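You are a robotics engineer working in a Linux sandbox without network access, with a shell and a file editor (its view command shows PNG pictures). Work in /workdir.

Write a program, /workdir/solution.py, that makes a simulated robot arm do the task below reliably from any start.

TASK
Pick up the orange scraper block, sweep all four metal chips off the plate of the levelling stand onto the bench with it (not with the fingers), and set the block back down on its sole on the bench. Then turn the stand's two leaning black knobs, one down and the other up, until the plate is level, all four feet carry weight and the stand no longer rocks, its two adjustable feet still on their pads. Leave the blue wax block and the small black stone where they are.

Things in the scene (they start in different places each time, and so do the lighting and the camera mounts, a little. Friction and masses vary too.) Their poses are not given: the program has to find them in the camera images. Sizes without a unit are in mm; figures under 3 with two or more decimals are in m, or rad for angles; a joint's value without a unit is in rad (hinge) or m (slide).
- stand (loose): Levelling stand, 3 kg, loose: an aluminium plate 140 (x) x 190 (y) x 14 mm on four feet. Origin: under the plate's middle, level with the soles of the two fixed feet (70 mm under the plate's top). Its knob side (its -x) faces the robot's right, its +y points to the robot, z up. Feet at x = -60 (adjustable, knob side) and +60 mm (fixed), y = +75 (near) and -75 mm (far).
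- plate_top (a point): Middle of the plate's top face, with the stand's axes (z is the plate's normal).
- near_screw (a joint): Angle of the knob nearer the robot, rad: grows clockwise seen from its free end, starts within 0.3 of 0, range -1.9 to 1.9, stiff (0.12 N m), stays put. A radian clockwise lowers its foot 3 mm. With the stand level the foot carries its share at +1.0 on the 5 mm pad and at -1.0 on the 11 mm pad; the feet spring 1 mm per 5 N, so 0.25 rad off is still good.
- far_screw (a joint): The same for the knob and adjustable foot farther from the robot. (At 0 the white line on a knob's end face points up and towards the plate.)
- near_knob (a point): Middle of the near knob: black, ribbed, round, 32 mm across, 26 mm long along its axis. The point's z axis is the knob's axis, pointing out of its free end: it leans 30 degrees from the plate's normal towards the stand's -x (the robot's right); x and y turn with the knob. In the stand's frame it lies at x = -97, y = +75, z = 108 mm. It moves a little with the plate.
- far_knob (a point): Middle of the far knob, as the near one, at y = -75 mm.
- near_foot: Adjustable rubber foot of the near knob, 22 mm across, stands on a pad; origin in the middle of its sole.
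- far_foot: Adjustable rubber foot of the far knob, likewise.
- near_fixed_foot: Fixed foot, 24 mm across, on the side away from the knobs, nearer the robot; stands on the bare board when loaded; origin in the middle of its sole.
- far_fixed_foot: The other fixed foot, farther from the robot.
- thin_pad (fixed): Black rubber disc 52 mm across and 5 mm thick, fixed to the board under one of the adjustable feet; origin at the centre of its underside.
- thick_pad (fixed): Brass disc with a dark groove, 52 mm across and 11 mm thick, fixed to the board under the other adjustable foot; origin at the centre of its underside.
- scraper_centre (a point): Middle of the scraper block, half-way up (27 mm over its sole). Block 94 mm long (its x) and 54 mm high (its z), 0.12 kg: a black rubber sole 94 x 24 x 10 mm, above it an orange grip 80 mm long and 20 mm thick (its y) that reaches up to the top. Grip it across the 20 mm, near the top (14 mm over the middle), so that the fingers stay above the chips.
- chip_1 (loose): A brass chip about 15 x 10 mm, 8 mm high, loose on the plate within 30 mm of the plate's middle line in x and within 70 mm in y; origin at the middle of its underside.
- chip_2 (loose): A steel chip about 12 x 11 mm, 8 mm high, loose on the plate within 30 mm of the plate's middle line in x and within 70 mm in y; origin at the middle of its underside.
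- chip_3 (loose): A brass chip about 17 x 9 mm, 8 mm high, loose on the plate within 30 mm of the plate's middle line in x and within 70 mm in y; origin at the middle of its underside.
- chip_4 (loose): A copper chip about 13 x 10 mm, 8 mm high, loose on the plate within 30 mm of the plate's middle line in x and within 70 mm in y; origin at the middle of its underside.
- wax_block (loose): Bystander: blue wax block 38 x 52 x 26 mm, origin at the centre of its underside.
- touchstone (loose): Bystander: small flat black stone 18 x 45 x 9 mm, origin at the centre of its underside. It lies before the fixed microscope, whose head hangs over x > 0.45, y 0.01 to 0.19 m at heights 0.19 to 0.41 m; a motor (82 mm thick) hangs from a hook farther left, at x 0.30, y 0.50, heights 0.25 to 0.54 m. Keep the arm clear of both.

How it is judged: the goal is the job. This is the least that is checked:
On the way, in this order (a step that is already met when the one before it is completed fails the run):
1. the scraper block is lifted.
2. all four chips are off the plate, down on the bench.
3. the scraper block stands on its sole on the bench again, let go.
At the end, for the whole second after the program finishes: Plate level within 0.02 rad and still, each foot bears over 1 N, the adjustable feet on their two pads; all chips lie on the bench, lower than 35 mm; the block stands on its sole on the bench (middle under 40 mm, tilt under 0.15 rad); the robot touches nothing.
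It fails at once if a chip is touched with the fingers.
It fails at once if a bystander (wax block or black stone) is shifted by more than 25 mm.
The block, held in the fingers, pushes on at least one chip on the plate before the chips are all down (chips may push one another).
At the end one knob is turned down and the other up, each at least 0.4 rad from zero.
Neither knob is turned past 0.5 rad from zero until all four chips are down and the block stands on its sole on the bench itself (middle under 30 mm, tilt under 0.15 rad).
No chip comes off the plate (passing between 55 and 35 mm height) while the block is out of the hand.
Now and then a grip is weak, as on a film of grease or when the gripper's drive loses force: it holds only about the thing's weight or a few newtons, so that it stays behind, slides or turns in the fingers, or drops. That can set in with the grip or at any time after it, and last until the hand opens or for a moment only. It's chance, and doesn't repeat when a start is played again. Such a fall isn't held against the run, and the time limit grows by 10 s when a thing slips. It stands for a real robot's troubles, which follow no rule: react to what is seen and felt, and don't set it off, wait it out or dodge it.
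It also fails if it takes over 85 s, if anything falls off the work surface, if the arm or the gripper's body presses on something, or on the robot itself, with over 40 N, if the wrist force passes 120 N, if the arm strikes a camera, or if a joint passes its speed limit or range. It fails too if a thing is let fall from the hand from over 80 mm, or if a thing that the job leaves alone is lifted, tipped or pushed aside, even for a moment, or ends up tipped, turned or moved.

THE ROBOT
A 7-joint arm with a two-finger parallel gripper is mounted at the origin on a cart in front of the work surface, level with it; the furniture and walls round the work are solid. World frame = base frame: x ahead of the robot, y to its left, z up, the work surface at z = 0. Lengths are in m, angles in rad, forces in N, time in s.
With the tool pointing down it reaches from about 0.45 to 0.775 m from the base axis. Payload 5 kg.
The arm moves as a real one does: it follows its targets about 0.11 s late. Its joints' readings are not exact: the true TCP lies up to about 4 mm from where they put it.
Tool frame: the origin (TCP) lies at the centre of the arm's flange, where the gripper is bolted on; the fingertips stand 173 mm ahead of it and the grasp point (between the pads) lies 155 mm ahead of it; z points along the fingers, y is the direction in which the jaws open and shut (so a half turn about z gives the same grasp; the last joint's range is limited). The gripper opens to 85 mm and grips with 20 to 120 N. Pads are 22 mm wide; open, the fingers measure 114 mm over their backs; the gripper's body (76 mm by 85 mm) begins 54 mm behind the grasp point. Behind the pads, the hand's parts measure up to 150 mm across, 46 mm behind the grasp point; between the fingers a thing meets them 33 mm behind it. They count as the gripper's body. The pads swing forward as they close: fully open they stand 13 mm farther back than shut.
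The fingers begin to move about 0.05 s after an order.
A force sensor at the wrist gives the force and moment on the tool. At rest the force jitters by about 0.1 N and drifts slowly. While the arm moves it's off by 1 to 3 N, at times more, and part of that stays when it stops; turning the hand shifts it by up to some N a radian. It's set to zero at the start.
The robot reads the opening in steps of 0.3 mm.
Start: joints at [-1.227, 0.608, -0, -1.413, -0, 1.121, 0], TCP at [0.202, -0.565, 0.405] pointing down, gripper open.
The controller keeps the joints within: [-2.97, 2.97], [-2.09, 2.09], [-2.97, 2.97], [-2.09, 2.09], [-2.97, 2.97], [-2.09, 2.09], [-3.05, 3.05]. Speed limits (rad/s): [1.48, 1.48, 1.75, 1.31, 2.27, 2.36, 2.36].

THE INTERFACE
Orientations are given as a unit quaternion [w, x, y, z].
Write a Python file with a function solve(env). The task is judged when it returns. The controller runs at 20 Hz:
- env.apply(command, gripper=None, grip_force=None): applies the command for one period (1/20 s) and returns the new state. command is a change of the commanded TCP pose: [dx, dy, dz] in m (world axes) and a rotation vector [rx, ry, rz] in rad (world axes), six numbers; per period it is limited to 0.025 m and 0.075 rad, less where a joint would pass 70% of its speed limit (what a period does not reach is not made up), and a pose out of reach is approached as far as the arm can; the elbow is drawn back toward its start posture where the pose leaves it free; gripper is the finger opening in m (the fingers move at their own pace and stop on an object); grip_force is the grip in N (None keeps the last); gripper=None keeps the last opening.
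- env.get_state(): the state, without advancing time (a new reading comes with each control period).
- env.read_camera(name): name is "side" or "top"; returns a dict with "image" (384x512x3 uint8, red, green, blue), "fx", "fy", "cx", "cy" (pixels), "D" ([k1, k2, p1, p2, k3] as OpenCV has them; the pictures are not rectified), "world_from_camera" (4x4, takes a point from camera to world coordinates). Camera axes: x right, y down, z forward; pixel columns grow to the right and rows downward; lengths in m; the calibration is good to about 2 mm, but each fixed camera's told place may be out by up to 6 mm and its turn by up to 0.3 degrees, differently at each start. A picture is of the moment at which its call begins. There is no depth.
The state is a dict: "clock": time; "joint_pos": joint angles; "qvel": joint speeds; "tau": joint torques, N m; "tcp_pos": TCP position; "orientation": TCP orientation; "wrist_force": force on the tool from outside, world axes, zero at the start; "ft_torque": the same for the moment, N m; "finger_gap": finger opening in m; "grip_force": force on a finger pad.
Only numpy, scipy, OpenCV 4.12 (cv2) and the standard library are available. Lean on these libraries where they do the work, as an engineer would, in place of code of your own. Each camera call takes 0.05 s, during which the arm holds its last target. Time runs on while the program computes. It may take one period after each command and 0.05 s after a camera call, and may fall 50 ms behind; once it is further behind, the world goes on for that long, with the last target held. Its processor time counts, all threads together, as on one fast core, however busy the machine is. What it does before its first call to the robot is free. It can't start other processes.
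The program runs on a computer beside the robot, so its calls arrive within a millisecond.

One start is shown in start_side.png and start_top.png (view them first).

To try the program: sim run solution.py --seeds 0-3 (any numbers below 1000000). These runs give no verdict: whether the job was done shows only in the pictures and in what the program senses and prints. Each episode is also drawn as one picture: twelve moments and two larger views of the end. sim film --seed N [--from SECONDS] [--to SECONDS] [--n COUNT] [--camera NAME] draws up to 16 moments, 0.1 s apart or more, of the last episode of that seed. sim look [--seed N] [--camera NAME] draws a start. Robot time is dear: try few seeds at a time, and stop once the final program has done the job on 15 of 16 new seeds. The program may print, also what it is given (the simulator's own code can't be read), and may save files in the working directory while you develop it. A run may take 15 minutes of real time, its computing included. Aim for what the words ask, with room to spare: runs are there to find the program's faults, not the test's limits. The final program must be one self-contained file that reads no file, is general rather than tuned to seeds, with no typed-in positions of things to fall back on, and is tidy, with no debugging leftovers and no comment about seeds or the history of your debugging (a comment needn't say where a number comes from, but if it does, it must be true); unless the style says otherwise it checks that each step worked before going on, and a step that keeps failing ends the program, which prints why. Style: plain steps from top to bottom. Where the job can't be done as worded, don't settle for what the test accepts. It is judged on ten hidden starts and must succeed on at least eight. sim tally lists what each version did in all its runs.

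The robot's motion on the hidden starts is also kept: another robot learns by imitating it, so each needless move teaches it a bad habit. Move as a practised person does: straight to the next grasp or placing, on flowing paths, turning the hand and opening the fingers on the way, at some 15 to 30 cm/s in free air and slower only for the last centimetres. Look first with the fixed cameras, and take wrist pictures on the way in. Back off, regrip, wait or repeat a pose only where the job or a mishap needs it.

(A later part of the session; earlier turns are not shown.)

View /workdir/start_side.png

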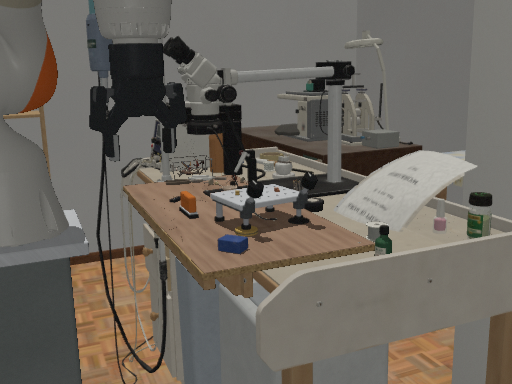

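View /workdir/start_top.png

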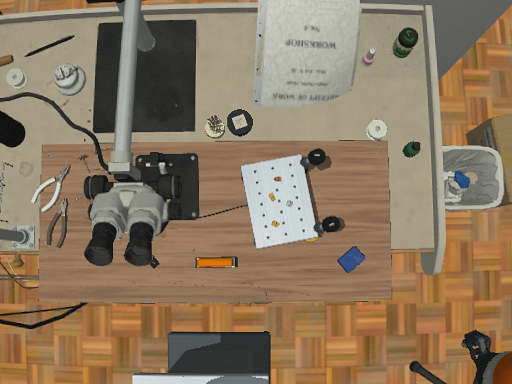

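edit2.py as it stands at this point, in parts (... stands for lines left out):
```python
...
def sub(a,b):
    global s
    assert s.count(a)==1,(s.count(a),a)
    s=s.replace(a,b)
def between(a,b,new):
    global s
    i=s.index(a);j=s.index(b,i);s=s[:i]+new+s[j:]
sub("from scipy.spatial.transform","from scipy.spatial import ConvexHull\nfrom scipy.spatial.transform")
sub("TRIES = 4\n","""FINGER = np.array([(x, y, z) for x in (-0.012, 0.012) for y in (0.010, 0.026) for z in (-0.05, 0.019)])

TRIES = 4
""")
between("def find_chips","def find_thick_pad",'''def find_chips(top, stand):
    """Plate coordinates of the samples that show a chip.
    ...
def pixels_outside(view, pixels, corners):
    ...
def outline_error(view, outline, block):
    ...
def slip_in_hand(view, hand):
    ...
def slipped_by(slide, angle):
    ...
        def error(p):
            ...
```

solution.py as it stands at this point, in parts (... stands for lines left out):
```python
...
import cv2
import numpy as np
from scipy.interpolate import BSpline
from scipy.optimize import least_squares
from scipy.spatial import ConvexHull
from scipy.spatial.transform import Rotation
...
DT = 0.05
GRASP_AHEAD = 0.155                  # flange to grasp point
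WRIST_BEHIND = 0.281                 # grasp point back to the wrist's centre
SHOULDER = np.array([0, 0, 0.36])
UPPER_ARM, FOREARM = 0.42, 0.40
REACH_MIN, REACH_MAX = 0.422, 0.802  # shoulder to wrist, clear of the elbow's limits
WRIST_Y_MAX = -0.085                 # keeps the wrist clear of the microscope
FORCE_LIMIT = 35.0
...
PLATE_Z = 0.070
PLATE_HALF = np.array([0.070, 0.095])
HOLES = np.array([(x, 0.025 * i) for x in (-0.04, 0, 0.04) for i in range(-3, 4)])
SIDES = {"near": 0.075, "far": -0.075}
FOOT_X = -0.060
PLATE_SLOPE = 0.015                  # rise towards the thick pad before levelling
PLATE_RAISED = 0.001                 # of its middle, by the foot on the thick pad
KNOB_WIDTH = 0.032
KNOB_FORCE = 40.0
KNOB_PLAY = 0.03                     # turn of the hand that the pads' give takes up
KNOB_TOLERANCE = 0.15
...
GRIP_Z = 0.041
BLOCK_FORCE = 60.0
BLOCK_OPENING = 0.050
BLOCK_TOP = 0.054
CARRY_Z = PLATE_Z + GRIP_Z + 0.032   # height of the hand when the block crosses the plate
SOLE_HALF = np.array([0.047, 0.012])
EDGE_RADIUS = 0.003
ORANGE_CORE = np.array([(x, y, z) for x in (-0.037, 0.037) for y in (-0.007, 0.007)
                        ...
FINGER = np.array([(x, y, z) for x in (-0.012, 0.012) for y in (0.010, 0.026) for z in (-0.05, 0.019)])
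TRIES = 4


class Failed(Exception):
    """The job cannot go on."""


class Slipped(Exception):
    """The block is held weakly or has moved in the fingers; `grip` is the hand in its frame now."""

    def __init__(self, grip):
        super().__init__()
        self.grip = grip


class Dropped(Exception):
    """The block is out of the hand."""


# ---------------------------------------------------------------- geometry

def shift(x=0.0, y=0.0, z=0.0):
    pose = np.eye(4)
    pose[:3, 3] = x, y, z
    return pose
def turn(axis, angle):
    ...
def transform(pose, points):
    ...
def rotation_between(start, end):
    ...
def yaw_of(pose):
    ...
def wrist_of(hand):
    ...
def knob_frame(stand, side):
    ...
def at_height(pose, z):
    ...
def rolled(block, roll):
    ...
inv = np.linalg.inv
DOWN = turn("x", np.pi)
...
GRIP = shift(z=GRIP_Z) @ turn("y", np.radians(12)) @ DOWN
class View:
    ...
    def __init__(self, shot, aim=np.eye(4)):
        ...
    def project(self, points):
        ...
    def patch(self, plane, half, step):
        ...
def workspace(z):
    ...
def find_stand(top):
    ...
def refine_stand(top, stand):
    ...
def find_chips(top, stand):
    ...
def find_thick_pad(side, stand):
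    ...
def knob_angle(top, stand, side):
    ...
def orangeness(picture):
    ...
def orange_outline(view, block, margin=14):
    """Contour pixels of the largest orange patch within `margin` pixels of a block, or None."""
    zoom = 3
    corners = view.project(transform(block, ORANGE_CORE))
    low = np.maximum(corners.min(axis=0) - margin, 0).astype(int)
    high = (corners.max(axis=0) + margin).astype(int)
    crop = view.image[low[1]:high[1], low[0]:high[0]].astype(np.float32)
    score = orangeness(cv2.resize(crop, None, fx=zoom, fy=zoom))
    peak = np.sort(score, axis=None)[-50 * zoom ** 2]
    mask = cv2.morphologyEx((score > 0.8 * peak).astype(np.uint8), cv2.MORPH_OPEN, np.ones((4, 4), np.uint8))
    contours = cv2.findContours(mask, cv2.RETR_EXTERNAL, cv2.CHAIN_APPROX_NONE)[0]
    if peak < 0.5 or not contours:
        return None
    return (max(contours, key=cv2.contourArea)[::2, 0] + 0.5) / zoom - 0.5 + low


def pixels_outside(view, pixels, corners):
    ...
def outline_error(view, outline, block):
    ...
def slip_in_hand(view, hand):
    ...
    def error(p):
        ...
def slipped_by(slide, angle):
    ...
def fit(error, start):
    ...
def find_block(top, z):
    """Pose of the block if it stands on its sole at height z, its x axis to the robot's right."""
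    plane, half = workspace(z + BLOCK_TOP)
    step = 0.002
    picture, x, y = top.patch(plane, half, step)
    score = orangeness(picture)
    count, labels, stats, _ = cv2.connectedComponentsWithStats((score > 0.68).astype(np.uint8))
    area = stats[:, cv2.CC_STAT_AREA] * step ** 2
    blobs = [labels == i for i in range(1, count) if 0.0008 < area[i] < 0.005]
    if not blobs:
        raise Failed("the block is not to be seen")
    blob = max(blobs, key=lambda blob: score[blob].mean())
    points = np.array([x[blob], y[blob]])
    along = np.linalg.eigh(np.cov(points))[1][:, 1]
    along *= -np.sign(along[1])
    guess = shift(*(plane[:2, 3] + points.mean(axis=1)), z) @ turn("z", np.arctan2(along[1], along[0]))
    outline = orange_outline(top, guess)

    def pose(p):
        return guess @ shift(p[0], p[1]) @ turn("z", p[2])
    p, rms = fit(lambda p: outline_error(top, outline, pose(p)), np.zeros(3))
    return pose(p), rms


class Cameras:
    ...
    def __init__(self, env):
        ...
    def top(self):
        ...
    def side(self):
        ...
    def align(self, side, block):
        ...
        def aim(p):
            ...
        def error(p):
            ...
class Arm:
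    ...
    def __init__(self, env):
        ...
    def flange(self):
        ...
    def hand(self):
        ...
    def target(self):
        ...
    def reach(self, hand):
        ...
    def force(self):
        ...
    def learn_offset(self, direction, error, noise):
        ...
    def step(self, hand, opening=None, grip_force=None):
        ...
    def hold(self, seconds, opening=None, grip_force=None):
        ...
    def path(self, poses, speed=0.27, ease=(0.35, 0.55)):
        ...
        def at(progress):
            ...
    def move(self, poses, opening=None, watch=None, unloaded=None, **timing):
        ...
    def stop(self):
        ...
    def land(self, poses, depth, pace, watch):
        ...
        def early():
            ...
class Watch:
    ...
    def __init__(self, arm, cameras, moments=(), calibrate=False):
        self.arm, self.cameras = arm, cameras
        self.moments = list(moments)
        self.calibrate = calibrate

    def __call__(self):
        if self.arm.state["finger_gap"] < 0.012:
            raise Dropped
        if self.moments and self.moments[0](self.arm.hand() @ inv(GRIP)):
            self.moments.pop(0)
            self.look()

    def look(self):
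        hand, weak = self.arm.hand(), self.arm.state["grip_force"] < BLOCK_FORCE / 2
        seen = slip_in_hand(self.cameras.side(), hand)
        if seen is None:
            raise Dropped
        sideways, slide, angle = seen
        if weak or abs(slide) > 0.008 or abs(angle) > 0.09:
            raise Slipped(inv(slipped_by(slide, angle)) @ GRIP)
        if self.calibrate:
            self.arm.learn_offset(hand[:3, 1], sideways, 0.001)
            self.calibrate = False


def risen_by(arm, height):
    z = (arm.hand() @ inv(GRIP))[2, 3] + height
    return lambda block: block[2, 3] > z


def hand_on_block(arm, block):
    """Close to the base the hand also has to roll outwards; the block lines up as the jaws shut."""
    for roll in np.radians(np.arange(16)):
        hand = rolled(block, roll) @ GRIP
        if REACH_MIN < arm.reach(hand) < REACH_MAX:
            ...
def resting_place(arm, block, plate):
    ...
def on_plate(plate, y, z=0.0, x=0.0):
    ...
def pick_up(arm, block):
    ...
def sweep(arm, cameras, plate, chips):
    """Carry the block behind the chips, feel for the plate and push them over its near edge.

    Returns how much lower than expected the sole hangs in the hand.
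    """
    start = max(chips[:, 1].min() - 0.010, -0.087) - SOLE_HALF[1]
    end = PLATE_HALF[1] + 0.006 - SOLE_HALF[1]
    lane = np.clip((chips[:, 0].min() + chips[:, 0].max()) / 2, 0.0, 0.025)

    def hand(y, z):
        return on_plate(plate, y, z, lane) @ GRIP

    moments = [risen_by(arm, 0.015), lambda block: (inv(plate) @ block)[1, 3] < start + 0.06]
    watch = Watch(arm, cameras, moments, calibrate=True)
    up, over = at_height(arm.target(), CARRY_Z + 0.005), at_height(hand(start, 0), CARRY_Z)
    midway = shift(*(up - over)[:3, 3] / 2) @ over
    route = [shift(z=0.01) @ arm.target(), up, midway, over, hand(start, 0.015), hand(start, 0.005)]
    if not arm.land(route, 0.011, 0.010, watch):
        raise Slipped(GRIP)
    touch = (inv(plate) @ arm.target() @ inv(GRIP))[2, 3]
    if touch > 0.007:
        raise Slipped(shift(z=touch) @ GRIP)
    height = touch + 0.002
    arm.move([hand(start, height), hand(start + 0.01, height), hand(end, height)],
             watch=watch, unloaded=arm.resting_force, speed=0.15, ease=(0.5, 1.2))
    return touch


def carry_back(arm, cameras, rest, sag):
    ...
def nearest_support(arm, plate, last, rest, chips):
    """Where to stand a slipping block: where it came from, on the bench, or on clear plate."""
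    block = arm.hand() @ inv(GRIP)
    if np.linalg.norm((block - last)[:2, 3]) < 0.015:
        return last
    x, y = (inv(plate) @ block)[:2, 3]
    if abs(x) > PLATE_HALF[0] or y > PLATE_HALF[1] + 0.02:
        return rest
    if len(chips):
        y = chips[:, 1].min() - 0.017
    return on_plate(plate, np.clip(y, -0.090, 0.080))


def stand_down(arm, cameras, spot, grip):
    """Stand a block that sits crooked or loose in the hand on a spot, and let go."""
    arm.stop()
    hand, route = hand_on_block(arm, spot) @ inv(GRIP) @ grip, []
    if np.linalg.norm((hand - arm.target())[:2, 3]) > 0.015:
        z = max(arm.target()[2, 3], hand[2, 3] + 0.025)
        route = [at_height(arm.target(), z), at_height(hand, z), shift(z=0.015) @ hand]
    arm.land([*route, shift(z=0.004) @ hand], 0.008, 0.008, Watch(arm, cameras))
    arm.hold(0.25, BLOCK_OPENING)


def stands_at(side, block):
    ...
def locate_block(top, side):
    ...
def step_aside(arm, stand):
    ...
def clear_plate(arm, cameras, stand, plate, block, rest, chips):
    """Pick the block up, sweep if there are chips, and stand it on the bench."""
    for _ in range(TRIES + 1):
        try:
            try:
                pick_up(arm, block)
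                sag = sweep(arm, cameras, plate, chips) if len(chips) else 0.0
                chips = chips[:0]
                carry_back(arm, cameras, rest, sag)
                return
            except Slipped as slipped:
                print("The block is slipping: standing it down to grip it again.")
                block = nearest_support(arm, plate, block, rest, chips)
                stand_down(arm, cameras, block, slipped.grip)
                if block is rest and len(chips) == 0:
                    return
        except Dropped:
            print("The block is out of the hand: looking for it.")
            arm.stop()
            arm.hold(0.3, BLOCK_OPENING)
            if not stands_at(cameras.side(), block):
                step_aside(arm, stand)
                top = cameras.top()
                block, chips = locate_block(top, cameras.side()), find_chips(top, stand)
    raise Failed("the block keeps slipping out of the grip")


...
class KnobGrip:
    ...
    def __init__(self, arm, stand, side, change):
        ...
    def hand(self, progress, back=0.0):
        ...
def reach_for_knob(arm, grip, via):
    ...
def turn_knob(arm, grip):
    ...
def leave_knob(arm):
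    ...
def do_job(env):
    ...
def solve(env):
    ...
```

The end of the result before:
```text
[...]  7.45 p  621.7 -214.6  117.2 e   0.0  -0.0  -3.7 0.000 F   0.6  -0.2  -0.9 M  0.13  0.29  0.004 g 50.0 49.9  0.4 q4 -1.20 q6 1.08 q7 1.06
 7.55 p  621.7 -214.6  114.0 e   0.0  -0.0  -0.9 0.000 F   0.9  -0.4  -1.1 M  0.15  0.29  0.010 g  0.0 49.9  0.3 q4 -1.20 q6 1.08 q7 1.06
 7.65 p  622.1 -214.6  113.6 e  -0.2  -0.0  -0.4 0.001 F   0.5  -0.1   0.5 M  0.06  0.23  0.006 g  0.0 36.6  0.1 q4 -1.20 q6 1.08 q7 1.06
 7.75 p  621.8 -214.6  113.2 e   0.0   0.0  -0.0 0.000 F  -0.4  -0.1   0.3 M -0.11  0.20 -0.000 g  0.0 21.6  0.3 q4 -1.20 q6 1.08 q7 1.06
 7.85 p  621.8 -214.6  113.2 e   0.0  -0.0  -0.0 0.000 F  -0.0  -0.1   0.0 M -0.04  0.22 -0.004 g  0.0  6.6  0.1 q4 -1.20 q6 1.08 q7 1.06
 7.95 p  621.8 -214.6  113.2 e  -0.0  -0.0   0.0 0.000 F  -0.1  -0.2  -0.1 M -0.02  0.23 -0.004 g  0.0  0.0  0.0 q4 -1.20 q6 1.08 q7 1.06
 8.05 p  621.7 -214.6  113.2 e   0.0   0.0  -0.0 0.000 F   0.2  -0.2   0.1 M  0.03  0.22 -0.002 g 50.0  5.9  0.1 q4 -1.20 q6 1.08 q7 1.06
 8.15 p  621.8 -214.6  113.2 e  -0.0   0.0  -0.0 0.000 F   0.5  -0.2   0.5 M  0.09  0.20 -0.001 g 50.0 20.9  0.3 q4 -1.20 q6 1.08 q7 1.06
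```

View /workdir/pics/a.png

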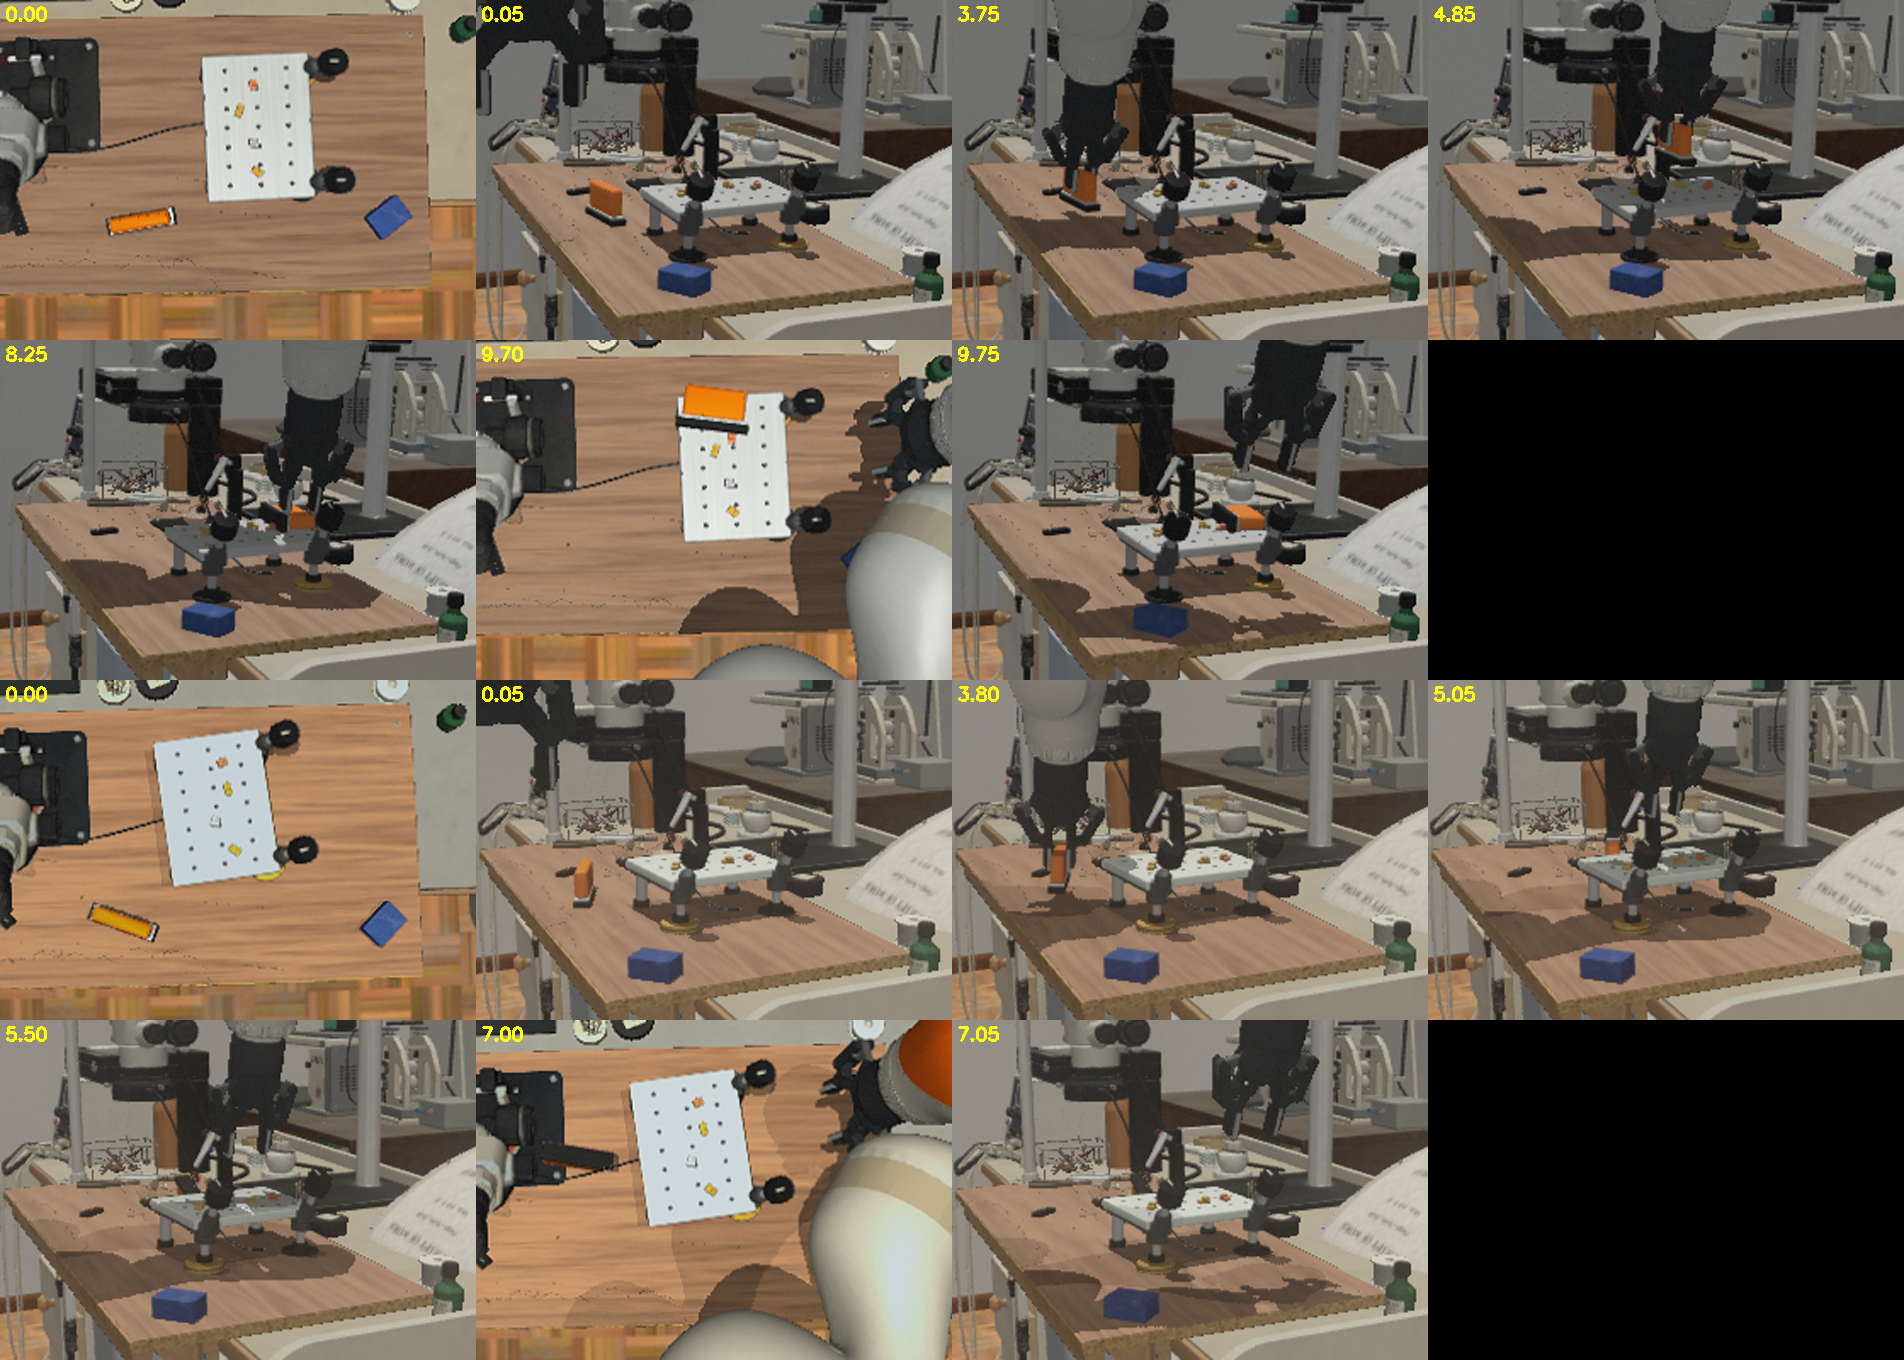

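```bash
cd /workdir; cat > edit6.py <<'E'
exec(open('edit2.py').read().split('sub("from scipy')[0])
between("class Slipped","class Dropped",'''class Slipped(Exception):
    """The block is held weakly or has moved in the fingers.

    `grip` is where the hand now is in the block's frame; `firm` says that it is known to hold.
    """

    def __init__(self, grip, firm=False):
        super().__init__()
        self.grip, self.firm = grip, firm


''')
sub("raise Slipped(shift(z=touch) @ GRIP)","raise Slipped(shift(z=touch) @ GRIP, firm=True)")
sub("block = nearest_support(arm, plate, block, rest, chips)","block = rest if slipped.firm else nearest_support(arm, plate, block, rest, chips)")
sub("z = max(arm.target()[2, 3], hand[2, 3] + 0.025)","z = max(arm.target()[2, 3], PLATE_Z + grip[2, 3] + 0.025)")
between("    x, y = (inv(plate) @ block)[:2, 3]","def stand_down",'''    x, y, z = (inv(plate) @ block)[:3, 3]
    if abs(x) > PLATE_HALF[0] or y > PLATE_HALF[1] + 0.02:
        return rest
    if len(chips) and z > 0.008:
        y = chips[:, 1].min() - 0.017
    return on_plate(plate, np.clip(y, -0.090, 0.080), x=np.clip(x, 0.0, 0.025))


''')
between("        self.calibrate = calibrate\n","def risen_by",'''        self.calibrate = calibrate
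        self.weak_periods = 0

    def __call__(self):
        feel_block(self.arm)
        weak = self.arm.state["grip_force"] < BLOCK_FORCE / 2
        self.weak_periods = self.weak_periods + 1 if weak else 0
        due = self.moments and self.moments[0](self.arm.hand() @ inv(GRIP))
        if due:
            self.moments.pop(0)
        if due or self.weak_periods >= 5:
            self.look()

    def look(self):
        hand = self.arm.hand()
        seen = slip_in_hand(self.cameras.side(), hand)
        if seen is None:
            raise Dropped
        sideways, slide, angle = seen
        if self.weak_periods or abs(slide) > (0.005 if self.calibrate else 0.008) or abs(angle) > 0.09:
            raise Slipped(inv(slipped_by(slide, angle)) @ GRIP)
        if self.calibrate:
            self.arm.learn_offset(hand[:3, 1], sideways, 0.001)
            self.calibrate = False


def feel_block(arm):
    if arm.state["finger_gap"] < 0.012:
        raise Dropped


''')
sub("def stand_down(arm, cameras, spot, grip)","def stand_down(arm, spot, grip)")
sub("stand_down(arm, cameras, block,","stand_down(arm, block,")
sub("0.008, 0.008, Watch(arm, cameras))","0.008, 0.008, lambda: feel_block(arm))")
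sub("if peak < 0.5 or","if peak < 0.48 or")
sub("(score > 0.68)","(score > 0.66)")
open('solution.py','w').write(s)
E
python3 edit6.py; cat solution.py | head -420
```

```bash
cd /workdir; sleep 1; tail -n +421 solution.py
```

```text
"""Sweep the chips off the levelling stand with the scraper block, then level the stand.

Poses are 4x4 matrices in the frame of the top camera's calibration. Arm.offset is the
running estimate of how far the arm's own coordinates lie from that frame.
"""
import cv2
import numpy as np
from scipy.interpolate import BSpline
from scipy.optimize import least_squares
from scipy.spatial import ConvexHull
from scipy.spatial.transform import Rotation

cv2.setNumThreads(1)

# Arm and hand
DT = 0.05
GRASP_AHEAD = 0.155                  # flange to grasp point
WRIST_BEHIND = 0.281                 # grasp point back to the wrist's centre
SHOULDER = np.array([0, 0, 0.36])
UPPER_ARM, FOREARM = 0.42, 0.40
REACH_MIN, REACH_MAX = 0.422, 0.802  # shoulder to wrist, clear of the elbow's limits
WRIST_Y_MAX = -0.085                 # keeps the wrist clear of the microscope
FORCE_LIMIT = 35.0

# Stand, in its own frame
PLATE_Z = 0.070
PLATE_HALF = np.array([0.070, 0.095])
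HOLES = np.array([(x, 0.025 * i) for x in (-0.04, 0, 0.04) for i in range(-3, 4)])
SIDES = {"near": 0.075, "far": -0.075}
FOOT_X = -0.060
PLATE_SLOPE = 0.015                  # rise towards the thick pad before levelling
PLATE_RAISED = 0.001                 # of its middle, by the foot on the thick pad
KNOB_WIDTH = 0.032
KNOB_FORCE = 40.0
KNOB_PLAY = 0.03                     # turn of the hand that the pads' give takes up
KNOB_TOLERANCE = 0.15

# Scraper block, origin in the middle of its sole
GRIP_Z = 0.041
BLOCK_FORCE = 60.0
BLOCK_OPENING = 0.050
BLOCK_TOP = 0.054
CARRY_Z = PLATE_Z + GRIP_Z + 0.032   # height of the hand when the block crosses the plate
SOLE_HALF = np.array([0.047, 0.012])
EDGE_RADIUS = 0.003
ORANGE_CORE = np.array([(x, y, z) for x in (-0.037, 0.037) for y in (-0.007, 0.007)
                        for z in (0.017, 0.051)])

FINGER = np.array([(x, y, z) for x in (-0.012, 0.012) for y in (0.010, 0.026) for z in (-0.05, 0.019)])

TRIES = 4


class Failed(Exception):
    """The job cannot go on."""


class Slipped(Exception):
    """The block is held weakly or has moved in the fingers.

    `grip` is where the hand now is in the block's frame; `firm` says that it is known to hold.
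    """

    def __init__(self, grip, firm=False):
        super().__init__()
        self.grip, self.firm = grip, firm


class Dropped(Exception):
    """The block is out of the hand."""


# ---------------------------------------------------------------- geometry

def shift(x=0.0, y=0.0, z=0.0):
    pose = np.eye(4)
    pose[:3, 3] = x, y, z
    return pose


def turn(axis, angle):
    pose = np.eye(4)
    pose[:3, :3] = cv2.Rodrigues(np.eye(3)["xyz".index(axis)] * angle)[0]
    return pose


def transform(pose, points):
    return np.asarray(points) @ pose[:3, :3].T + pose[:3, 3]


def rotation_between(start, end):
    return Rotation.from_matrix(end[:3, :3] @ start[:3, :3].T).as_rotvec()


def yaw_of(pose):
    return np.arctan2(pose[1, 0], pose[0, 0])


def wrist_of(hand):
    return hand[..., :3, 3] - WRIST_BEHIND * hand[..., :3, 2]


def knob_frame(stand, side):
    return stand @ shift(-0.097, SIDES[side], 0.108) @ turn("y", -np.pi / 6)


def at_height(pose, z):
    return shift(z=z - pose[2, 3]) @ pose


def rolled(block, roll):
    """The block tipped outwards over the edge of its sole."""
    return block @ shift(y=SOLE_HALF[1]) @ turn("x", -roll) @ shift(y=-SOLE_HALF[1])


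inv = np.linalg.inv
DOWN = turn("x", np.pi)
# The hand in the block's frame. It leans to the right, away from the microscope.
GRIP = shift(z=GRIP_Z) @ turn("y", np.radians(12)) @ DOWN


# ---------------------------------------------------------------- vision

class View:
    """One picture with its calibration; `aim` is a correction in the camera's own frame."""

    def __init__(self, shot, aim=np.eye(4)):
        self.image = shot["image"]
        self.pose = shot["world_from_camera"] @ aim
        self.focal = np.array([shot["fx"], shot["fy"]])
        self.centre = np.array([shot["cx"], shot["cy"]])
        self.matrix = np.array([[shot["fx"], 0, shot["cx"]], [0, shot["fy"], shot["cy"]], [0, 0, 1]])
        self.distortion = np.asarray(shot["D"], float)

    def project(self, points):
        local = transform(inv(self.pose), points).reshape(-1, 3)
        pixels = cv2.projectPoints(local, np.zeros(3), np.zeros(3), self.matrix, self.distortion)[0]
        return pixels.reshape(np.shape(points)[:-1] + (2,))

    def patch(self, plane, half, step):
        """The picture resampled on the xy plane of a pose, and the x, y of each sample."""
        nx, ny = (np.asarray(half) / step).round().astype(int)
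        x, y = np.meshgrid(np.arange(-nx, nx + 1) * step, np.arange(-ny, ny + 1) * step)
        to_camera = (inv(self.pose) @ plane)[:3, [0, 1, 3]]
        from_index = to_camera @ [[step, 0, -nx * step], [0, step, -ny * step], [0, 0, 1]]
        maps = cv2.initUndistortRectifyMap(self.matrix, self.distortion, inv(from_index), np.eye(3),
                                           x.shape[::-1], cv2.CV_32FC1)
        return cv2.remap(self.image, *maps, cv2.INTER_CUBIC).astype(np.float32), x, y


def workspace(z):
    """Plane at height z, and half-size, of the area in front of the robot that is searched."""
    return shift(0.55, -0.10, z), (0.28, 0.42)


def find_stand(top):
    """Match the plate's bright rectangle, then refine on its grid of holes."""
    plane, half = workspace(PLATE_Z)
    step, size = 0.004, 33
    picture, x, y = top.patch(plane, half, step)
    whiteness = picture.min(axis=2)
    u, v = np.meshgrid(*[np.arange(-size, size + 1) * step] * 2)
    best, stand = 0.0, None
    for yaw in np.radians(np.arange(54, 127, 3)):
        outside = np.maximum(abs(u * np.cos(yaw) + v * np.sin(yaw)) - PLATE_HALF[0],
                             abs(v * np.cos(yaw) - u * np.sin(yaw)) - PLATE_HALF[1])
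        template = np.clip(0.5 - outside / step, 0, 1).astype(np.float32)
        _, score, _, (col, row) = cv2.minMaxLoc(cv2.matchTemplate(whiteness, template, cv2.TM_CCOEFF_NORMED))
        if score > best:
            at = row + size, col + size
            best, stand = score, shift(*transform(plane, [x[at], y[at], 0])[:2]) @ turn("z", yaw)
    if best < 0.5:
        raise Failed("the stand is not to be seen")
    return refine_stand(top, refine_stand(top, stand))


def refine_stand(top, stand):
    picture, x, y = top.patch(stand @ shift(z=PLATE_Z), (0.055, 0.09), 0.001)
    bright = cv2.GaussianBlur(picture.max(axis=2), (0, 0), 1)
    model, seen = [], []
    for hole in HOLES:
        near = np.hypot(x - hole[0], y - hole[1]) < 0.008
        dark = np.clip(0.85 * np.median(bright[near]) - bright[near], 0, None)
        if dark.sum() > 0:
            model.append(hole)
            seen.append([np.average(x[near], weights=dark), np.average(y[near], weights=dark)])
    if len(seen) >= 8:
        fit, good = cv2.estimateAffinePartial2D(np.array(model) * 1e3, np.array(seen) * 1e3,
                                                ransacReprojThreshold=1.0)
        if good.sum() >= 8:
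            return stand @ shift(*fit[:, 2] / 1e3) @ turn("z", yaw_of(fit))
    raise Failed("the holes in the plate are not to be seen")


def find_chips(top, stand):
    """Plate coordinates of the samples that show a chip.

    Brass and copper are told by colour. Steel only differs in brightness, as do shadows and
    fingers, but those reach in over the plate's rim.
    """
    picture, x, y = top.patch(stand @ shift(z=PLATE_Z), PLATE_HALF - 0.004, 0.001)
    bright, tint = picture.max(axis=2), orangeness(picture)
    bare = np.median(bright)
    coloured = (tint > np.median(tint) + 0.25) & (bright > 0.5 * bare)
    odd = abs(bright - bare) > 0.10 * bare
    labels = cv2.connectedComponents(odd.astype(np.uint8))[1]
    rim = np.r_[labels[0], labels[-1], labels[:, 0], labels[:, -1]]
    odd &= cv2.dilate(np.isin(labels, rim[rim > 0]).astype(np.uint8), np.ones((11, 11), np.uint8)) == 0
    for hole in HOLES:
        odd &= np.hypot(x - hole[0], y - hole[1]) > 0.0048
    marked = odd | coloured
    marked &= cv2.boxFilter(marked.astype(np.float32), -1, (11, 11), normalize=False) >= 14
    return np.column_stack([x[marked], y[marked]])


def find_thick_pad(side, stand):
    """Name of the adjustable foot that stands on the brass pad."""
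    yellow = {}
    for name, foot_y in SIDES.items():
        picture, x, y = side.patch(stand @ shift(FOOT_X, foot_y, 0.008), (0.026, 0.026), 0.002)
        yellow[name] = np.percentile((picture[..., 1] - picture[..., 2])[np.hypot(x, y) < 0.022], 60)
    thin, thick = sorted(yellow, key=yellow.get)
    if yellow[thick] < yellow[thin] + 10:
        raise Failed("the two pads cannot be told apart")
    return thick


def knob_angle(top, stand, side):
    """Clockwise angle of a knob, from the white line on its end face."""
    picture, x, y = top.patch(knob_frame(stand, side) @ shift(z=0.013), (0.019, 0.019), 0.0005)
    white = picture.min(axis=2)
    white -= cv2.morphologyEx(white, cv2.MORPH_OPEN, np.ones((17, 17), np.uint8))
    inner = white * (np.hypot(x, y) < 0.011)
    peak = np.unravel_index(inner.argmax(), inner.shape)
    if white[peak] < 30:
        raise Failed(f"the line on the {side} knob is not to be seen")
    labels = cv2.connectedComponents((white > 0.3 * white[peak]).astype(np.uint8))[1]
    line = (labels == labels[peak]) & (np.hypot(x, y) < 0.017)
    points, weight = np.array([x[line], y[line]]), white[line] - 0.3 * white[peak]
    middle = np.average(points, axis=1, weights=weight)
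    along = np.linalg.eigh(np.cov(points, aweights=weight))[1][:, 1]
    along *= np.sign(along @ middle)
    return -np.arctan2(along[1], along[0])


def orangeness(picture):
    return (picture[..., 0] - picture[..., 2]) / (picture[..., 0] + 15)


def orange_outline(view, block, margin=14):
    """Contour pixels of the largest orange patch within `margin` pixels of a block, or None."""
    zoom = 3
    corners = view.project(transform(block, ORANGE_CORE))
    low = np.maximum(corners.min(axis=0) - margin, 0).astype(int)
    high = (corners.max(axis=0) + margin).astype(int)
    crop = view.image[low[1]:high[1], low[0]:high[0]].astype(np.float32)
    score = orangeness(cv2.resize(crop, None, fx=zoom, fy=zoom))
    peak = np.sort(score, axis=None)[-50 * zoom ** 2]
    mask = cv2.morphologyEx((score > 0.8 * peak).astype(np.uint8), cv2.MORPH_OPEN, np.ones((4, 4), np.uint8))
    contours = cv2.findContours(mask, cv2.RETR_EXTERNAL, cv2.CHAIN_APPROX_NONE)[0]
    if peak < 0.48 or not contours:
        return None
    return (max(contours, key=cv2.contourArea)[::2, 0] + 0.5) / zoom - 0.5 + low


def pixels_outside(view, pixels, corners):
    """Signed distance of pixels from the silhouette of a convex body."""
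    edges = ConvexHull(view.project(corners)).equations
    return (pixels @ edges[:, :2].T + edges[:, 2]).max(axis=1)


def outline_error(view, outline, block):
    """How far, in pixels, the outline lies outside the block's orange grip."""
    rim = EDGE_RADIUS * view.focal[0] / np.linalg.norm(block[:3, 3] - view.pose[:3, 3])
    error = pixels_outside(view, outline, transform(block, ORANGE_CORE)) - rim
    return error - np.clip(np.median(error), -0.6, 0.6)


def slip_in_hand(view, hand):
    """The held block as seen: (shift of hand and block along the jaws, slide, turn), or None."""
    block = hand @ inv(GRIP)
    outline = orange_outline(view, shift(z=-0.008) @ block)
    if outline is None:
        return None
    towards = np.sign(hand[:3, 1] @ (view.pose[:3, 3] - hand[:3, 3]))

    def error(p):
        pose = block @ shift(p[3], p[0]) @ slipped_by(p[1], p[2])
        return np.r_[outline_error(view, seen, pose), p[3] / 0.006]
    p = np.zeros(4)
    for margin in (2.5, 1.5, 1.5):
        finger = transform(block @ shift(y=p[0]) @ GRIP, FINGER * [1, towards, 1])
        seen = outline[pixels_outside(view, outline, finger) > margin]
        if len(seen) < 15:
            return None
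        p, _ = fit(error, p)
    return p[:3]


def slipped_by(slide, angle):
    return shift(z=GRIP_Z) @ turn("y", angle) @ shift(z=slide - GRIP_Z)


def fit(error, start):
    """Robust least squares; returns the parameters and the rms error."""
    result = least_squares(error, start, loss="soft_l1", f_scale=0.4, x_scale="jac", ftol=1e-2, max_nfev=12)
    return result.x, np.sqrt(np.mean(result.fun ** 2))


def find_block(top, z):
    """Pose of the block if it stands on its sole at height z, its x axis to the robot's right."""
    plane, half = workspace(z + BLOCK_TOP)
    step = 0.002
    picture, x, y = top.patch(plane, half, step)
    score = orangeness(picture)
    count, labels, stats, _ = cv2.connectedComponentsWithStats((score > 0.66).astype(np.uint8))
    area = stats[:, cv2.CC_STAT_AREA] * step ** 2
    blobs = [labels == i for i in range(1, count) if 0.0008 < area[i] < 0.005]
    if not blobs:
        raise Failed("the block is not to be seen")
    blob = max(blobs, key=lambda blob: score[blob].mean())
    points = np.array([x[blob], y[blob]])
    along = np.linalg.eigh(np.cov(points))[1][:, 1]
    along *= -np.sign(along[1])
    guess = shift(*(plane[:2, 3] + points.mean(axis=1)), z) @ turn("z", np.arctan2(along[1], along[0]))
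    outline = orange_outline(top, guess)

    def pose(p):
        return guess @ shift(p[0], p[1]) @ turn("z", p[2])
    p, rms = fit(lambda p: outline_error(top, outline, pose(p)), np.zeros(3))
    return pose(p), rms


class Cameras:
    """The two fixed cameras, the side one turned slightly so that it agrees with the top one."""

    def __init__(self, env):
        self.env = env
        self.aim = np.eye(4)

    def top(self):
        return View(self.env.read_camera("top"))

    def side(self):
        return View(self.env.read_camera("side"), self.aim)

    def align(self, side, block):
        """Align the side view on the block; returns by how much it had placed the block differently."""
        outline = orange_outline(side, block)
        if outline is None:
            raise Failed("the side camera does not see the block")
        told = side.pose

        def aim(p):
            return turn("x", p[0]) @ turn("y", p[1])

        def error(p):
            side.pose = told @ aim(p)
            return outline_error(side, outline, block)
        self.aim = aim(fit(error, np.zeros(2))[0])
        side.pose = told @ self.aim
        return transform(told @ inv(side.pose), block[:3, 3]) - block[:3, 3]


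# ---------------------------------------------------------------- motion

class Arm:
    """Moves the hand's frame (tool axes, origin at the grasp point) along smooth paths."""

    def __init__(self, env):
        self.env = env
        self.state = env.get_state()
        self.offset = np.zeros(3)
        self.doubt = np.diag([0.005, 0.005, 0.002]) ** 2
        self.command = self.flange()
        self.opening = 0.085
        self.resting_force = self.force()

    def flange(self):
        pose = shift(*self.state["tcp_pos"])
        pose[:3, :3] = Rotation.from_quat(self.state["orientation"], scalar_first=True).as_matrix()
        return pose

    def hand(self):
        return shift(*-self.offset) @ self.flange() @ shift(z=GRASP_AHEAD)

    def target(self):
        return shift(*-self.offset) @ self.command @ shift(z=GRASP_AHEAD)

    def reach(self, hand):
        """Distance from the shoulder to the wrist for one hand pose or a stack of them."""
        return np.linalg.norm(wrist_of(hand) + self.offset - SHOULDER, axis=-1)

    def force(self):
        return np.array(self.state["wrist_force"])

    def learn_offset(self, direction, error, noise):
        """Kalman update: the arm has to go `error` farther along `direction` than it was thought."""
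        self.doubt += 0.001 ** 2 * np.eye(3)
        gain = self.doubt @ direction / (direction @ self.doubt @ direction + noise ** 2)
        self.offset = self.offset + gain * error
        self.doubt -= np.outer(gain, direction @ self.doubt)

    def step(self, hand, opening=None, grip_force=None):
        goal = shift(*self.offset) @ hand @ shift(z=-GRASP_AHEAD)
        change = np.r_[goal[:3, 3] - self.command[:3, 3], rotation_between(self.command, goal)]
        if opening is not None:
            self.opening = float(opening)
        self.state = self.env.apply(change, gripper=self.opening, grip_force=grip_force)
        self.command = goal

    def hold(self, seconds, opening=None, grip_force=None):
        for _ in range(round(seconds / DT)):
            self.step(self.target(), opening, grip_force)

    def path(self, poses, speed=0.27, ease=(0.35, 0.55)):
        """One pose per period on a spline from the present target, guided by `poses`, to their last.

        `ease` gives the times for speeding up and for slowing down.
        """
```

```text
        poses = [self.target()] + list(poses)
        points = np.array([np.r_[pose[:3, 3], rotation_between(poses[0], pose)] for pose in poses])
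        degree = min(2, len(points) - 1)
        knots = np.linspace(0, 1, len(points) - degree + 1)
        spline = BSpline(np.r_[[0] * degree, knots, [1] * degree], points, degree)

        def at(progress):
            values = spline(progress)
            result = np.tile(np.eye(4), (len(values), 1, 1))
            result[:, :3, :3] = Rotation.from_rotvec(values[:, 3:]).as_matrix() @ poses[0][:3, :3]
            result[:, :3, 3] = values[:, :3]
            return result

        grid = np.linspace(0, 1, 200)
        moves = np.diff(spline(grid), axis=0)
        cosine = (self.reach(at(grid)) ** 2 - UPPER_ARM ** 2 - FOREARM ** 2) / (2 * UPPER_ARM * FOREARM)
        elbow = np.arccos(cosine.clip(-1, 1))
        needs = [np.linalg.norm(moves[:, :3], axis=1) / speed,
                 np.linalg.norm(moves[:, 3:], axis=1) / 1.15,
                 abs(np.diff(elbow)) / 0.75]
        time = np.r_[0, np.cumsum(np.linalg.norm(needs, 4, axis=0) + 1e-9)]
        rise, fall = (np.sin(np.linspace(0, np.pi / 2, round(t / DT) + 2)[1:-1]) ** 2 for t in ease)
        cruise = max(0, int(np.ceil(time[-1] / DT - rise.sum() - fall.sum())))
        pace = np.cumsum(np.r_[rise, np.ones(cruise), fall[::-1]])
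        return at(np.interp(pace / pace[-1] * time[-1], time, grid))

    def move(self, poses, opening=None, watch=None, unloaded=None, **timing):
        """Follow a path, bringing the fingers to `opening` on the way.

        `watch` runs each period and stops the move by returning True, which is then returned.
        Given the `unloaded` wrist force, the hand yields to anything over 2 N beyond it.
        """
        path = self.path(poses, **timing)
        widths = np.linspace(self.opening, self.opening if opening is None else opening, len(path))
        blended, give = self.offset, np.zeros(3)
        for pose, width in zip(path, widths):
            blended = blended + 0.15 * (self.offset - blended)
            self.step(shift(*(give + blended - self.offset)) @ pose, width)
            if unloaded is not None:
                push = self.force() - unloaded
                give += 5e-5 * (push - push.clip(-2, 2))
            if watch and watch():
                self.stop()
                return True
            if np.linalg.norm(self.force()) > FORCE_LIMIT:
                self.stop()
                raise Failed("the hand ran into something")
        return False

    def stop(self):
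        """Call off the part of the commanded motion that the arm has not made yet."""
        for _ in range(3):
            target, hand = self.target(), self.hand()
            back = hand[:3, 3] - target[:3, 3]
            self.step(shift(*back * min(1, 0.008 / (np.linalg.norm(back) + 1e-9))) @ target)
            if np.linalg.norm(back) < 0.008:
                return

    def land(self, poses, depth, pace, watch):
        """Follow a path, then creep on down by at most `depth`; True if the load touched down."""
        def early():
            watch()
            return self.force()[2] > 6 and self.target()[2, 3] < self.hand()[2, 3] - 0.001
        if self.move(poses, watch=early):
            self.step(shift(z=0.001) @ self.target())
            return True
        start, self.resting_force = self.target(), self.force()
        for z in np.arange(pace * DT, depth, pace * DT):
            self.step(shift(z=-z) @ start)
            if self.force()[2] > max(self.resting_force[2], -1.0) + 2.5:
                self.step(at_height(start, self.hand()[2, 3] + 0.0002))
                return True
        return False


# ---------------------------------------------------------------- the block

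class Watch:
    """Feels the grip each period and takes a side picture as each of `moments` comes true.

    A moment is a test on the block's expected pose. With `calibrate`, the first picture also
    corrects the arm's offset, since the jaws have centred the block on the hand.
    """

    def __init__(self, arm, cameras, moments=(), calibrate=False):
        self.arm, self.cameras = arm, cameras
        self.moments = list(moments)
        self.calibrate = calibrate
        self.weak_periods = 0

    def __call__(self):
        feel_block(self.arm)
        weak = self.arm.state["grip_force"] < BLOCK_FORCE / 2
        self.weak_periods = self.weak_periods + 1 if weak else 0
        due = self.moments and self.moments[0](self.arm.hand() @ inv(GRIP))
        if due:
            self.moments.pop(0)
        if due or self.weak_periods >= 5:
            self.look()

    def look(self):
        hand = self.arm.hand()
        seen = slip_in_hand(self.cameras.side(), hand)
        if seen is None:
            raise Dropped
        sideways, slide, angle = seen
        if self.weak_periods or abs(slide) > (0.005 if self.calibrate else 0.008) or abs(angle) > 0.09:
            raise Slipped(inv(slipped_by(slide, angle)) @ GRIP)
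        if self.calibrate:
            self.arm.learn_offset(hand[:3, 1], sideways, 0.001)
            self.calibrate = False


def feel_block(arm):
    if arm.state["finger_gap"] < 0.012:
        raise Dropped


def risen_by(arm, height):
    z = (arm.hand() @ inv(GRIP))[2, 3] + height
    return lambda block: block[2, 3] > z


def hand_on_block(arm, block):
    """Close to the base the hand also has to roll outwards; the block lines up as the jaws shut."""
    for roll in np.radians(np.arange(16)):
        hand = rolled(block, roll) @ GRIP
        if REACH_MIN < arm.reach(hand) < REACH_MAX:
            return hand
    raise Failed("the block is out of reach")


def resting_place(arm, block, plate):
    """The spot near the block's first place that the hand reaches upright, farthest from the chips."""
    steps = np.arange(-0.04, 0.041, 0.005)
    turned = shift(*block[:3, 3]) @ turn("z", np.radians(-70))
    spots = [shift(dx, dy) @ turned for dx in steps for dy in steps]
    spots = [spot for spot in spots
             if arm.reach(spot @ GRIP) > REACH_MIN + 0.005 and wrist_of(spot @ GRIP)[1] < WRIST_Y_MAX]
    if not spots:
        raise Failed("there is no place to put the block down")
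    return max(spots, key=lambda spot: np.linalg.norm(spot[:2, 3] - plate[:2, 3]))


def on_plate(plate, y, z=0.0, x=0.0):
    """Pose of the block lying across the plate."""
    return plate @ shift(x, y, z) @ turn("z", np.pi)


def pick_up(arm, block):
    hand, start = hand_on_block(arm, block), arm.target()
    if np.linalg.norm((hand - start)[:2, 3]) > 0.03:
        over = at_height(hand, max(hand[2, 3] + 0.09, 0.15))
        midway = shift(*(start[:3, 3] + over[:3, 3]) / 2)
        midway[:3, :3] = Rotation.from_rotvec(0.6 * rotation_between(start, over)).as_matrix() @ start[:3, :3]
        midway[0, 3] += max(0, REACH_MIN + 0.07 - arm.reach(midway))
        arm.move([midway, over, shift(z=0.01) @ hand, hand], BLOCK_OPENING)
    else:
        arm.move([hand], speed=0.15, ease=(0.15, 0.3))
    arm.hold(0.4, 0.0, BLOCK_FORCE)
    if not 0.015 < arm.state["finger_gap"] < 0.026:
        raise Dropped


def sweep(arm, cameras, plate, chips):
    """Carry the block behind the chips, feel for the plate and push them over its near edge.

    Returns how much lower than expected the sole hangs in the hand.
    """
    start = max(chips[:, 1].min() - 0.010, -0.087) - SOLE_HALF[1]
    end = PLATE_HALF[1] + 0.006 - SOLE_HALF[1]
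    lane = np.clip((chips[:, 0].min() + chips[:, 0].max()) / 2, 0.0, 0.025)

    def hand(y, z):
        return on_plate(plate, y, z, lane) @ GRIP

    moments = [risen_by(arm, 0.015), lambda block: (inv(plate) @ block)[1, 3] < start + 0.06]
    watch = Watch(arm, cameras, moments, calibrate=True)
    up, over = at_height(arm.target(), CARRY_Z + 0.005), at_height(hand(start, 0), CARRY_Z)
    midway = shift(*(up - over)[:3, 3] / 2) @ over
    route = [shift(z=0.01) @ arm.target(), up, midway, over, hand(start, 0.015), hand(start, 0.005)]
    if not arm.land(route, 0.011, 0.010, watch):
        raise Slipped(GRIP)
    touch = (inv(plate) @ arm.target() @ inv(GRIP))[2, 3]
    if touch > 0.007:
        raise Slipped(shift(z=touch) @ GRIP, firm=True)
    height = touch + 0.002
    arm.move([hand(start, height), hand(start + 0.01, height), hand(end, height)],
             watch=watch, unloaded=arm.resting_force, speed=0.15, ease=(0.5, 1.2))
    return touch


def carry_back(arm, cameras, rest, sag):
    """Take the block to its resting place; if it lands on a chip there, stand it beside that."""
    watch = Watch(arm, cameras, [risen_by(arm, 0.010)])
    hand = shift(z=max(sag - 0.001, 0)) @ hand_on_block(arm, rest)
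    route = [shift(z=0.005) @ arm.target(), at_height(arm.target(), CARRY_Z), at_height(hand, CARRY_Z - 0.01),
             shift(z=0.015) @ hand, shift(z=0.002) @ hand]
    arm.land(route, 0.005, 0.004, watch)
    if arm.hand()[2, 3] > hand[2, 3] + 0.005:
        hand = hand @ inv(GRIP) @ shift(x=-0.02) @ GRIP
        arm.land([shift(z=0.01) @ arm.target(), shift(z=0.025) @ hand, shift(z=0.002) @ hand], 0.005, 0.004, watch)
    arm.hold(0.2, BLOCK_OPENING)


def nearest_support(arm, plate, last, rest, chips):
    """Where to stand a slipping block: where it came from, on the bench, or on clear plate."""
    block = arm.hand() @ inv(GRIP)
    if np.linalg.norm((block - last)[:2, 3]) < 0.015:
        return last
    x, y, z = (inv(plate) @ block)[:3, 3]
    if abs(x) > PLATE_HALF[0] or y > PLATE_HALF[1] + 0.02:
        return rest
    if len(chips) and z > 0.008:
        y = chips[:, 1].min() - 0.017
    return on_plate(plate, np.clip(y, -0.090, 0.080), x=np.clip(x, 0.0, 0.025))


def stand_down(arm, spot, grip):
    """Stand a block that sits crooked or loose in the hand on a spot, and let go."""
    arm.stop()
    hand, route = hand_on_block(arm, spot) @ inv(GRIP) @ grip, []
    if np.linalg.norm((hand - arm.target())[:2, 3]) > 0.015:
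        z = max(arm.target()[2, 3], PLATE_Z + grip[2, 3] + 0.025)
        route = [at_height(arm.target(), z), at_height(hand, z), shift(z=0.015) @ hand]
    arm.land([*route, shift(z=0.004) @ hand], 0.008, 0.008, lambda: feel_block(arm))
    arm.hold(0.25, BLOCK_OPENING)


def stands_at(side, block):
    """Whether the side camera sees the block at this pose."""
    outline = orange_outline(side, block)
    return outline is not None and np.percentile(abs(outline_error(side, outline, block)), 60) < 1.5


def locate_block(top, side):
    """Find the block again, standing on the bench or on the plate."""
    options = []
    for z in (0.0, PLATE_Z):
        block, rms = find_block(top, z)
        outline = orange_outline(side, block)
        if outline is not None and rms < 1.0:
            options.append((np.median(abs(outline_error(side, outline, block))), block))
    if not options or min(option[0] for option in options) > 4:
        raise Failed("the block has fallen over, and this program cannot stand it up again")
    return min(options, key=lambda option: option[0])[1]


def step_aside(arm, stand):
    """Rise and go to the right of the stand, where the arm hides nothing from the cameras."""
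    aside = stand @ shift(-0.17, 0.0, 0.20) @ turn("y", -0.35) @ turn("z", np.pi) @ DOWN
    arm.move([shift(z=0.01) @ arm.target(), at_height(arm.target(), 0.20), aside])


def clear_plate(arm, cameras, stand, plate, block, rest, chips):
    """Pick the block up, sweep if there are chips, and stand it on the bench."""
    for _ in range(TRIES + 1):
        try:
            try:
                pick_up(arm, block)
                sag = sweep(arm, cameras, plate, chips) if len(chips) else 0.0
                chips = chips[:0]
                carry_back(arm, cameras, rest, sag)
                return
            except Slipped as slipped:
                print("The block is slipping: standing it down to grip it again.")
                block = rest if slipped.firm else nearest_support(arm, plate, block, rest, chips)
                stand_down(arm, block, slipped.grip)
                if block is rest and len(chips) == 0:
                    return
        except Dropped:
            print("The block is out of the hand: looking for it.")
            arm.stop()
            arm.hold(0.3, BLOCK_OPENING)
            if not stands_at(cameras.side(), block):
                step_aside(arm, stand)
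                top = cameras.top()
                block, chips = locate_block(top, cameras.side()), find_chips(top, stand)
    raise Failed("the block keeps slipping out of the grip")


# ---------------------------------------------------------------- the knobs

class KnobGrip:
    """Hand poses for turning a knob by `change`.

    The jaws close along the knob's lean, the direction that the side camera cannot check. At the
    arm's full stretch the hand swivels and tilts about the jaws' axis, which draws the wrist in.
    """

    def __init__(self, arm, stand, side, change):
        self.knob = knob_frame(stand, side)
        self.change = change + np.sign(change) * KNOB_PLAY
        for self.tilt in np.radians(np.arange(0, 25, 2)):
            self.middle = -np.pi / 2 - min(8 * self.tilt, 0.6)
            if max(arm.reach(self.hand(progress, 0.05)) for progress in (0, 1)) < REACH_MAX:
                return
        raise Failed(f"the {side} knob is out of reach")

    def hand(self, progress, back=0.0):
        spin = self.middle + self.change * (0.5 - progress)
        return self.knob @ turn("z", spin) @ shift(z=0.007 + back) @ turn("y", -self.tilt) @ DOWN


def reach_for_knob(arm, grip, via):
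    jaw = grip.hand(0)[:3, 1]
    opening = KNOB_WIDTH + 2 * (0.005 + 2.2 * np.sqrt(jaw @ arm.doubt @ jaw))
    arm.move([*via, grip.hand(0, 0.075), grip.hand(0, 0.015), grip.hand(0)], opening)


def turn_knob(arm, grip):
    """Centre the hand on the knob by the first finger's touch, grip, turn and let go."""
    arm.hold(0.05)
    jaw, unloaded = grip.hand(0)[:3, 1], arm.force()
    while abs((arm.force() - unloaded) @ jaw) < 1.5 and arm.state["finger_gap"] > KNOB_WIDTH + 0.001:
        arm.step(arm.target(), arm.opening - 0.002, KNOB_FORCE)
    error = np.sign((arm.force() - unloaded) @ jaw) * max(arm.state["finger_gap"] - KNOB_WIDTH + 0.001, 0) / 2
    arm.learn_offset(jaw, error, 0.0005)
    arm.opening = arm.state["finger_gap"]
    arm.move([grip.hand(0)], KNOB_WIDTH - 0.002, speed=0.04, ease=(0.05, 0.1))
    arm.hold(0.15, 0.0, KNOB_FORCE)
    if arm.state["finger_gap"] > KNOB_WIDTH - 0.006:
        arm.move([grip.hand(1)], unloaded=unloaded, ease=(0.25, 0.3))
        arm.hold(0.1)
    arm.hold(0.15, 0.05)


def leave_knob(arm):
    return [arm.target() @ shift(z=-0.015), arm.target() @ shift(z=-0.07)]


# ---------------------------------------------------------------- the job

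def do_job(env):
    arm, cameras = Arm(env), Cameras(env)

    # Look.
    top, side = cameras.top(), cameras.side()
    stand = find_stand(top)
    block, _ = find_block(top, 0.0)
    arm.offset[0] = cameras.align(side, block)[0] / 2
    thick = find_thick_pad(side, stand)
    chips = find_chips(top, stand)
    if len(chips) == 0:
        raise Failed("no chips are to be seen on the plate")
    goals = {name: -1.0 if name == thick else 1.0 for name in SIDES}
    changes = {name: goals[name] - knob_angle(top, stand, name) for name in SIDES}
    plate = stand @ shift(z=PLATE_Z + PLATE_RAISED) @ turn("x", PLATE_SLOPE * np.sign(SIDES[thick]))
    rest = resting_place(arm, block, plate)

    # Sweep. The result is checked from the near knob, where the arm hides neither plate nor block.
    for _ in range(TRIES):
        clear_plate(arm, cameras, stand, plate, block, rest, chips)
        grip = KnobGrip(arm, stand, "near", changes["near"])
        over = at_height(arm.target(), 0.18)
        reach_for_knob(arm, grip, [shift(z=0.01) @ arm.target(), over])
        top = cameras.top()
        chips = find_chips(top, stand)
        block, rms = find_block(top, 0.0)
        if len(chips) == 0 and rms < 1.0:
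            break
        print("Chips are left on the plate or the block does not stand: going back to the block.")
        arm.move(leave_knob(arm))
        block = locate_block(top, cameras.side())
    else:
        raise Failed("the plate cannot be swept clean")

    # Level. Each round turns the knobs that are off, then draws back and reads their lines.
    via = None
    for _ in range(TRIES):
        for name, change in changes.items():
            grip = KnobGrip(arm, stand, name, change)
            if via is not None:
                reach_for_knob(arm, grip, via)
            turn_knob(arm, grip)
            via = leave_knob(arm)
        arm.move([*via, shift(-0.05, -0.05, 0.01) @ via[-1]])
        via = []
        top = cameras.top()
        stand = refine_stand(top, stand)
        errors = {name: goals[name] - knob_angle(top, stand, name) for name in SIDES}
        changes = {name: error for name, error in errors.items() if abs(error) > KNOB_TOLERANCE}
        if not changes:
            return
        print("Not yet at its mark:", " and ".join(changes), "knob.")
    raise Failed("the knobs do not reach their marks")


def solve(env):
    try:
        do_job(env)
        print("Done: the plate is swept and both knobs are at their marks.")
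    except Failed as reason:
        print("Stopped:", reason)
```

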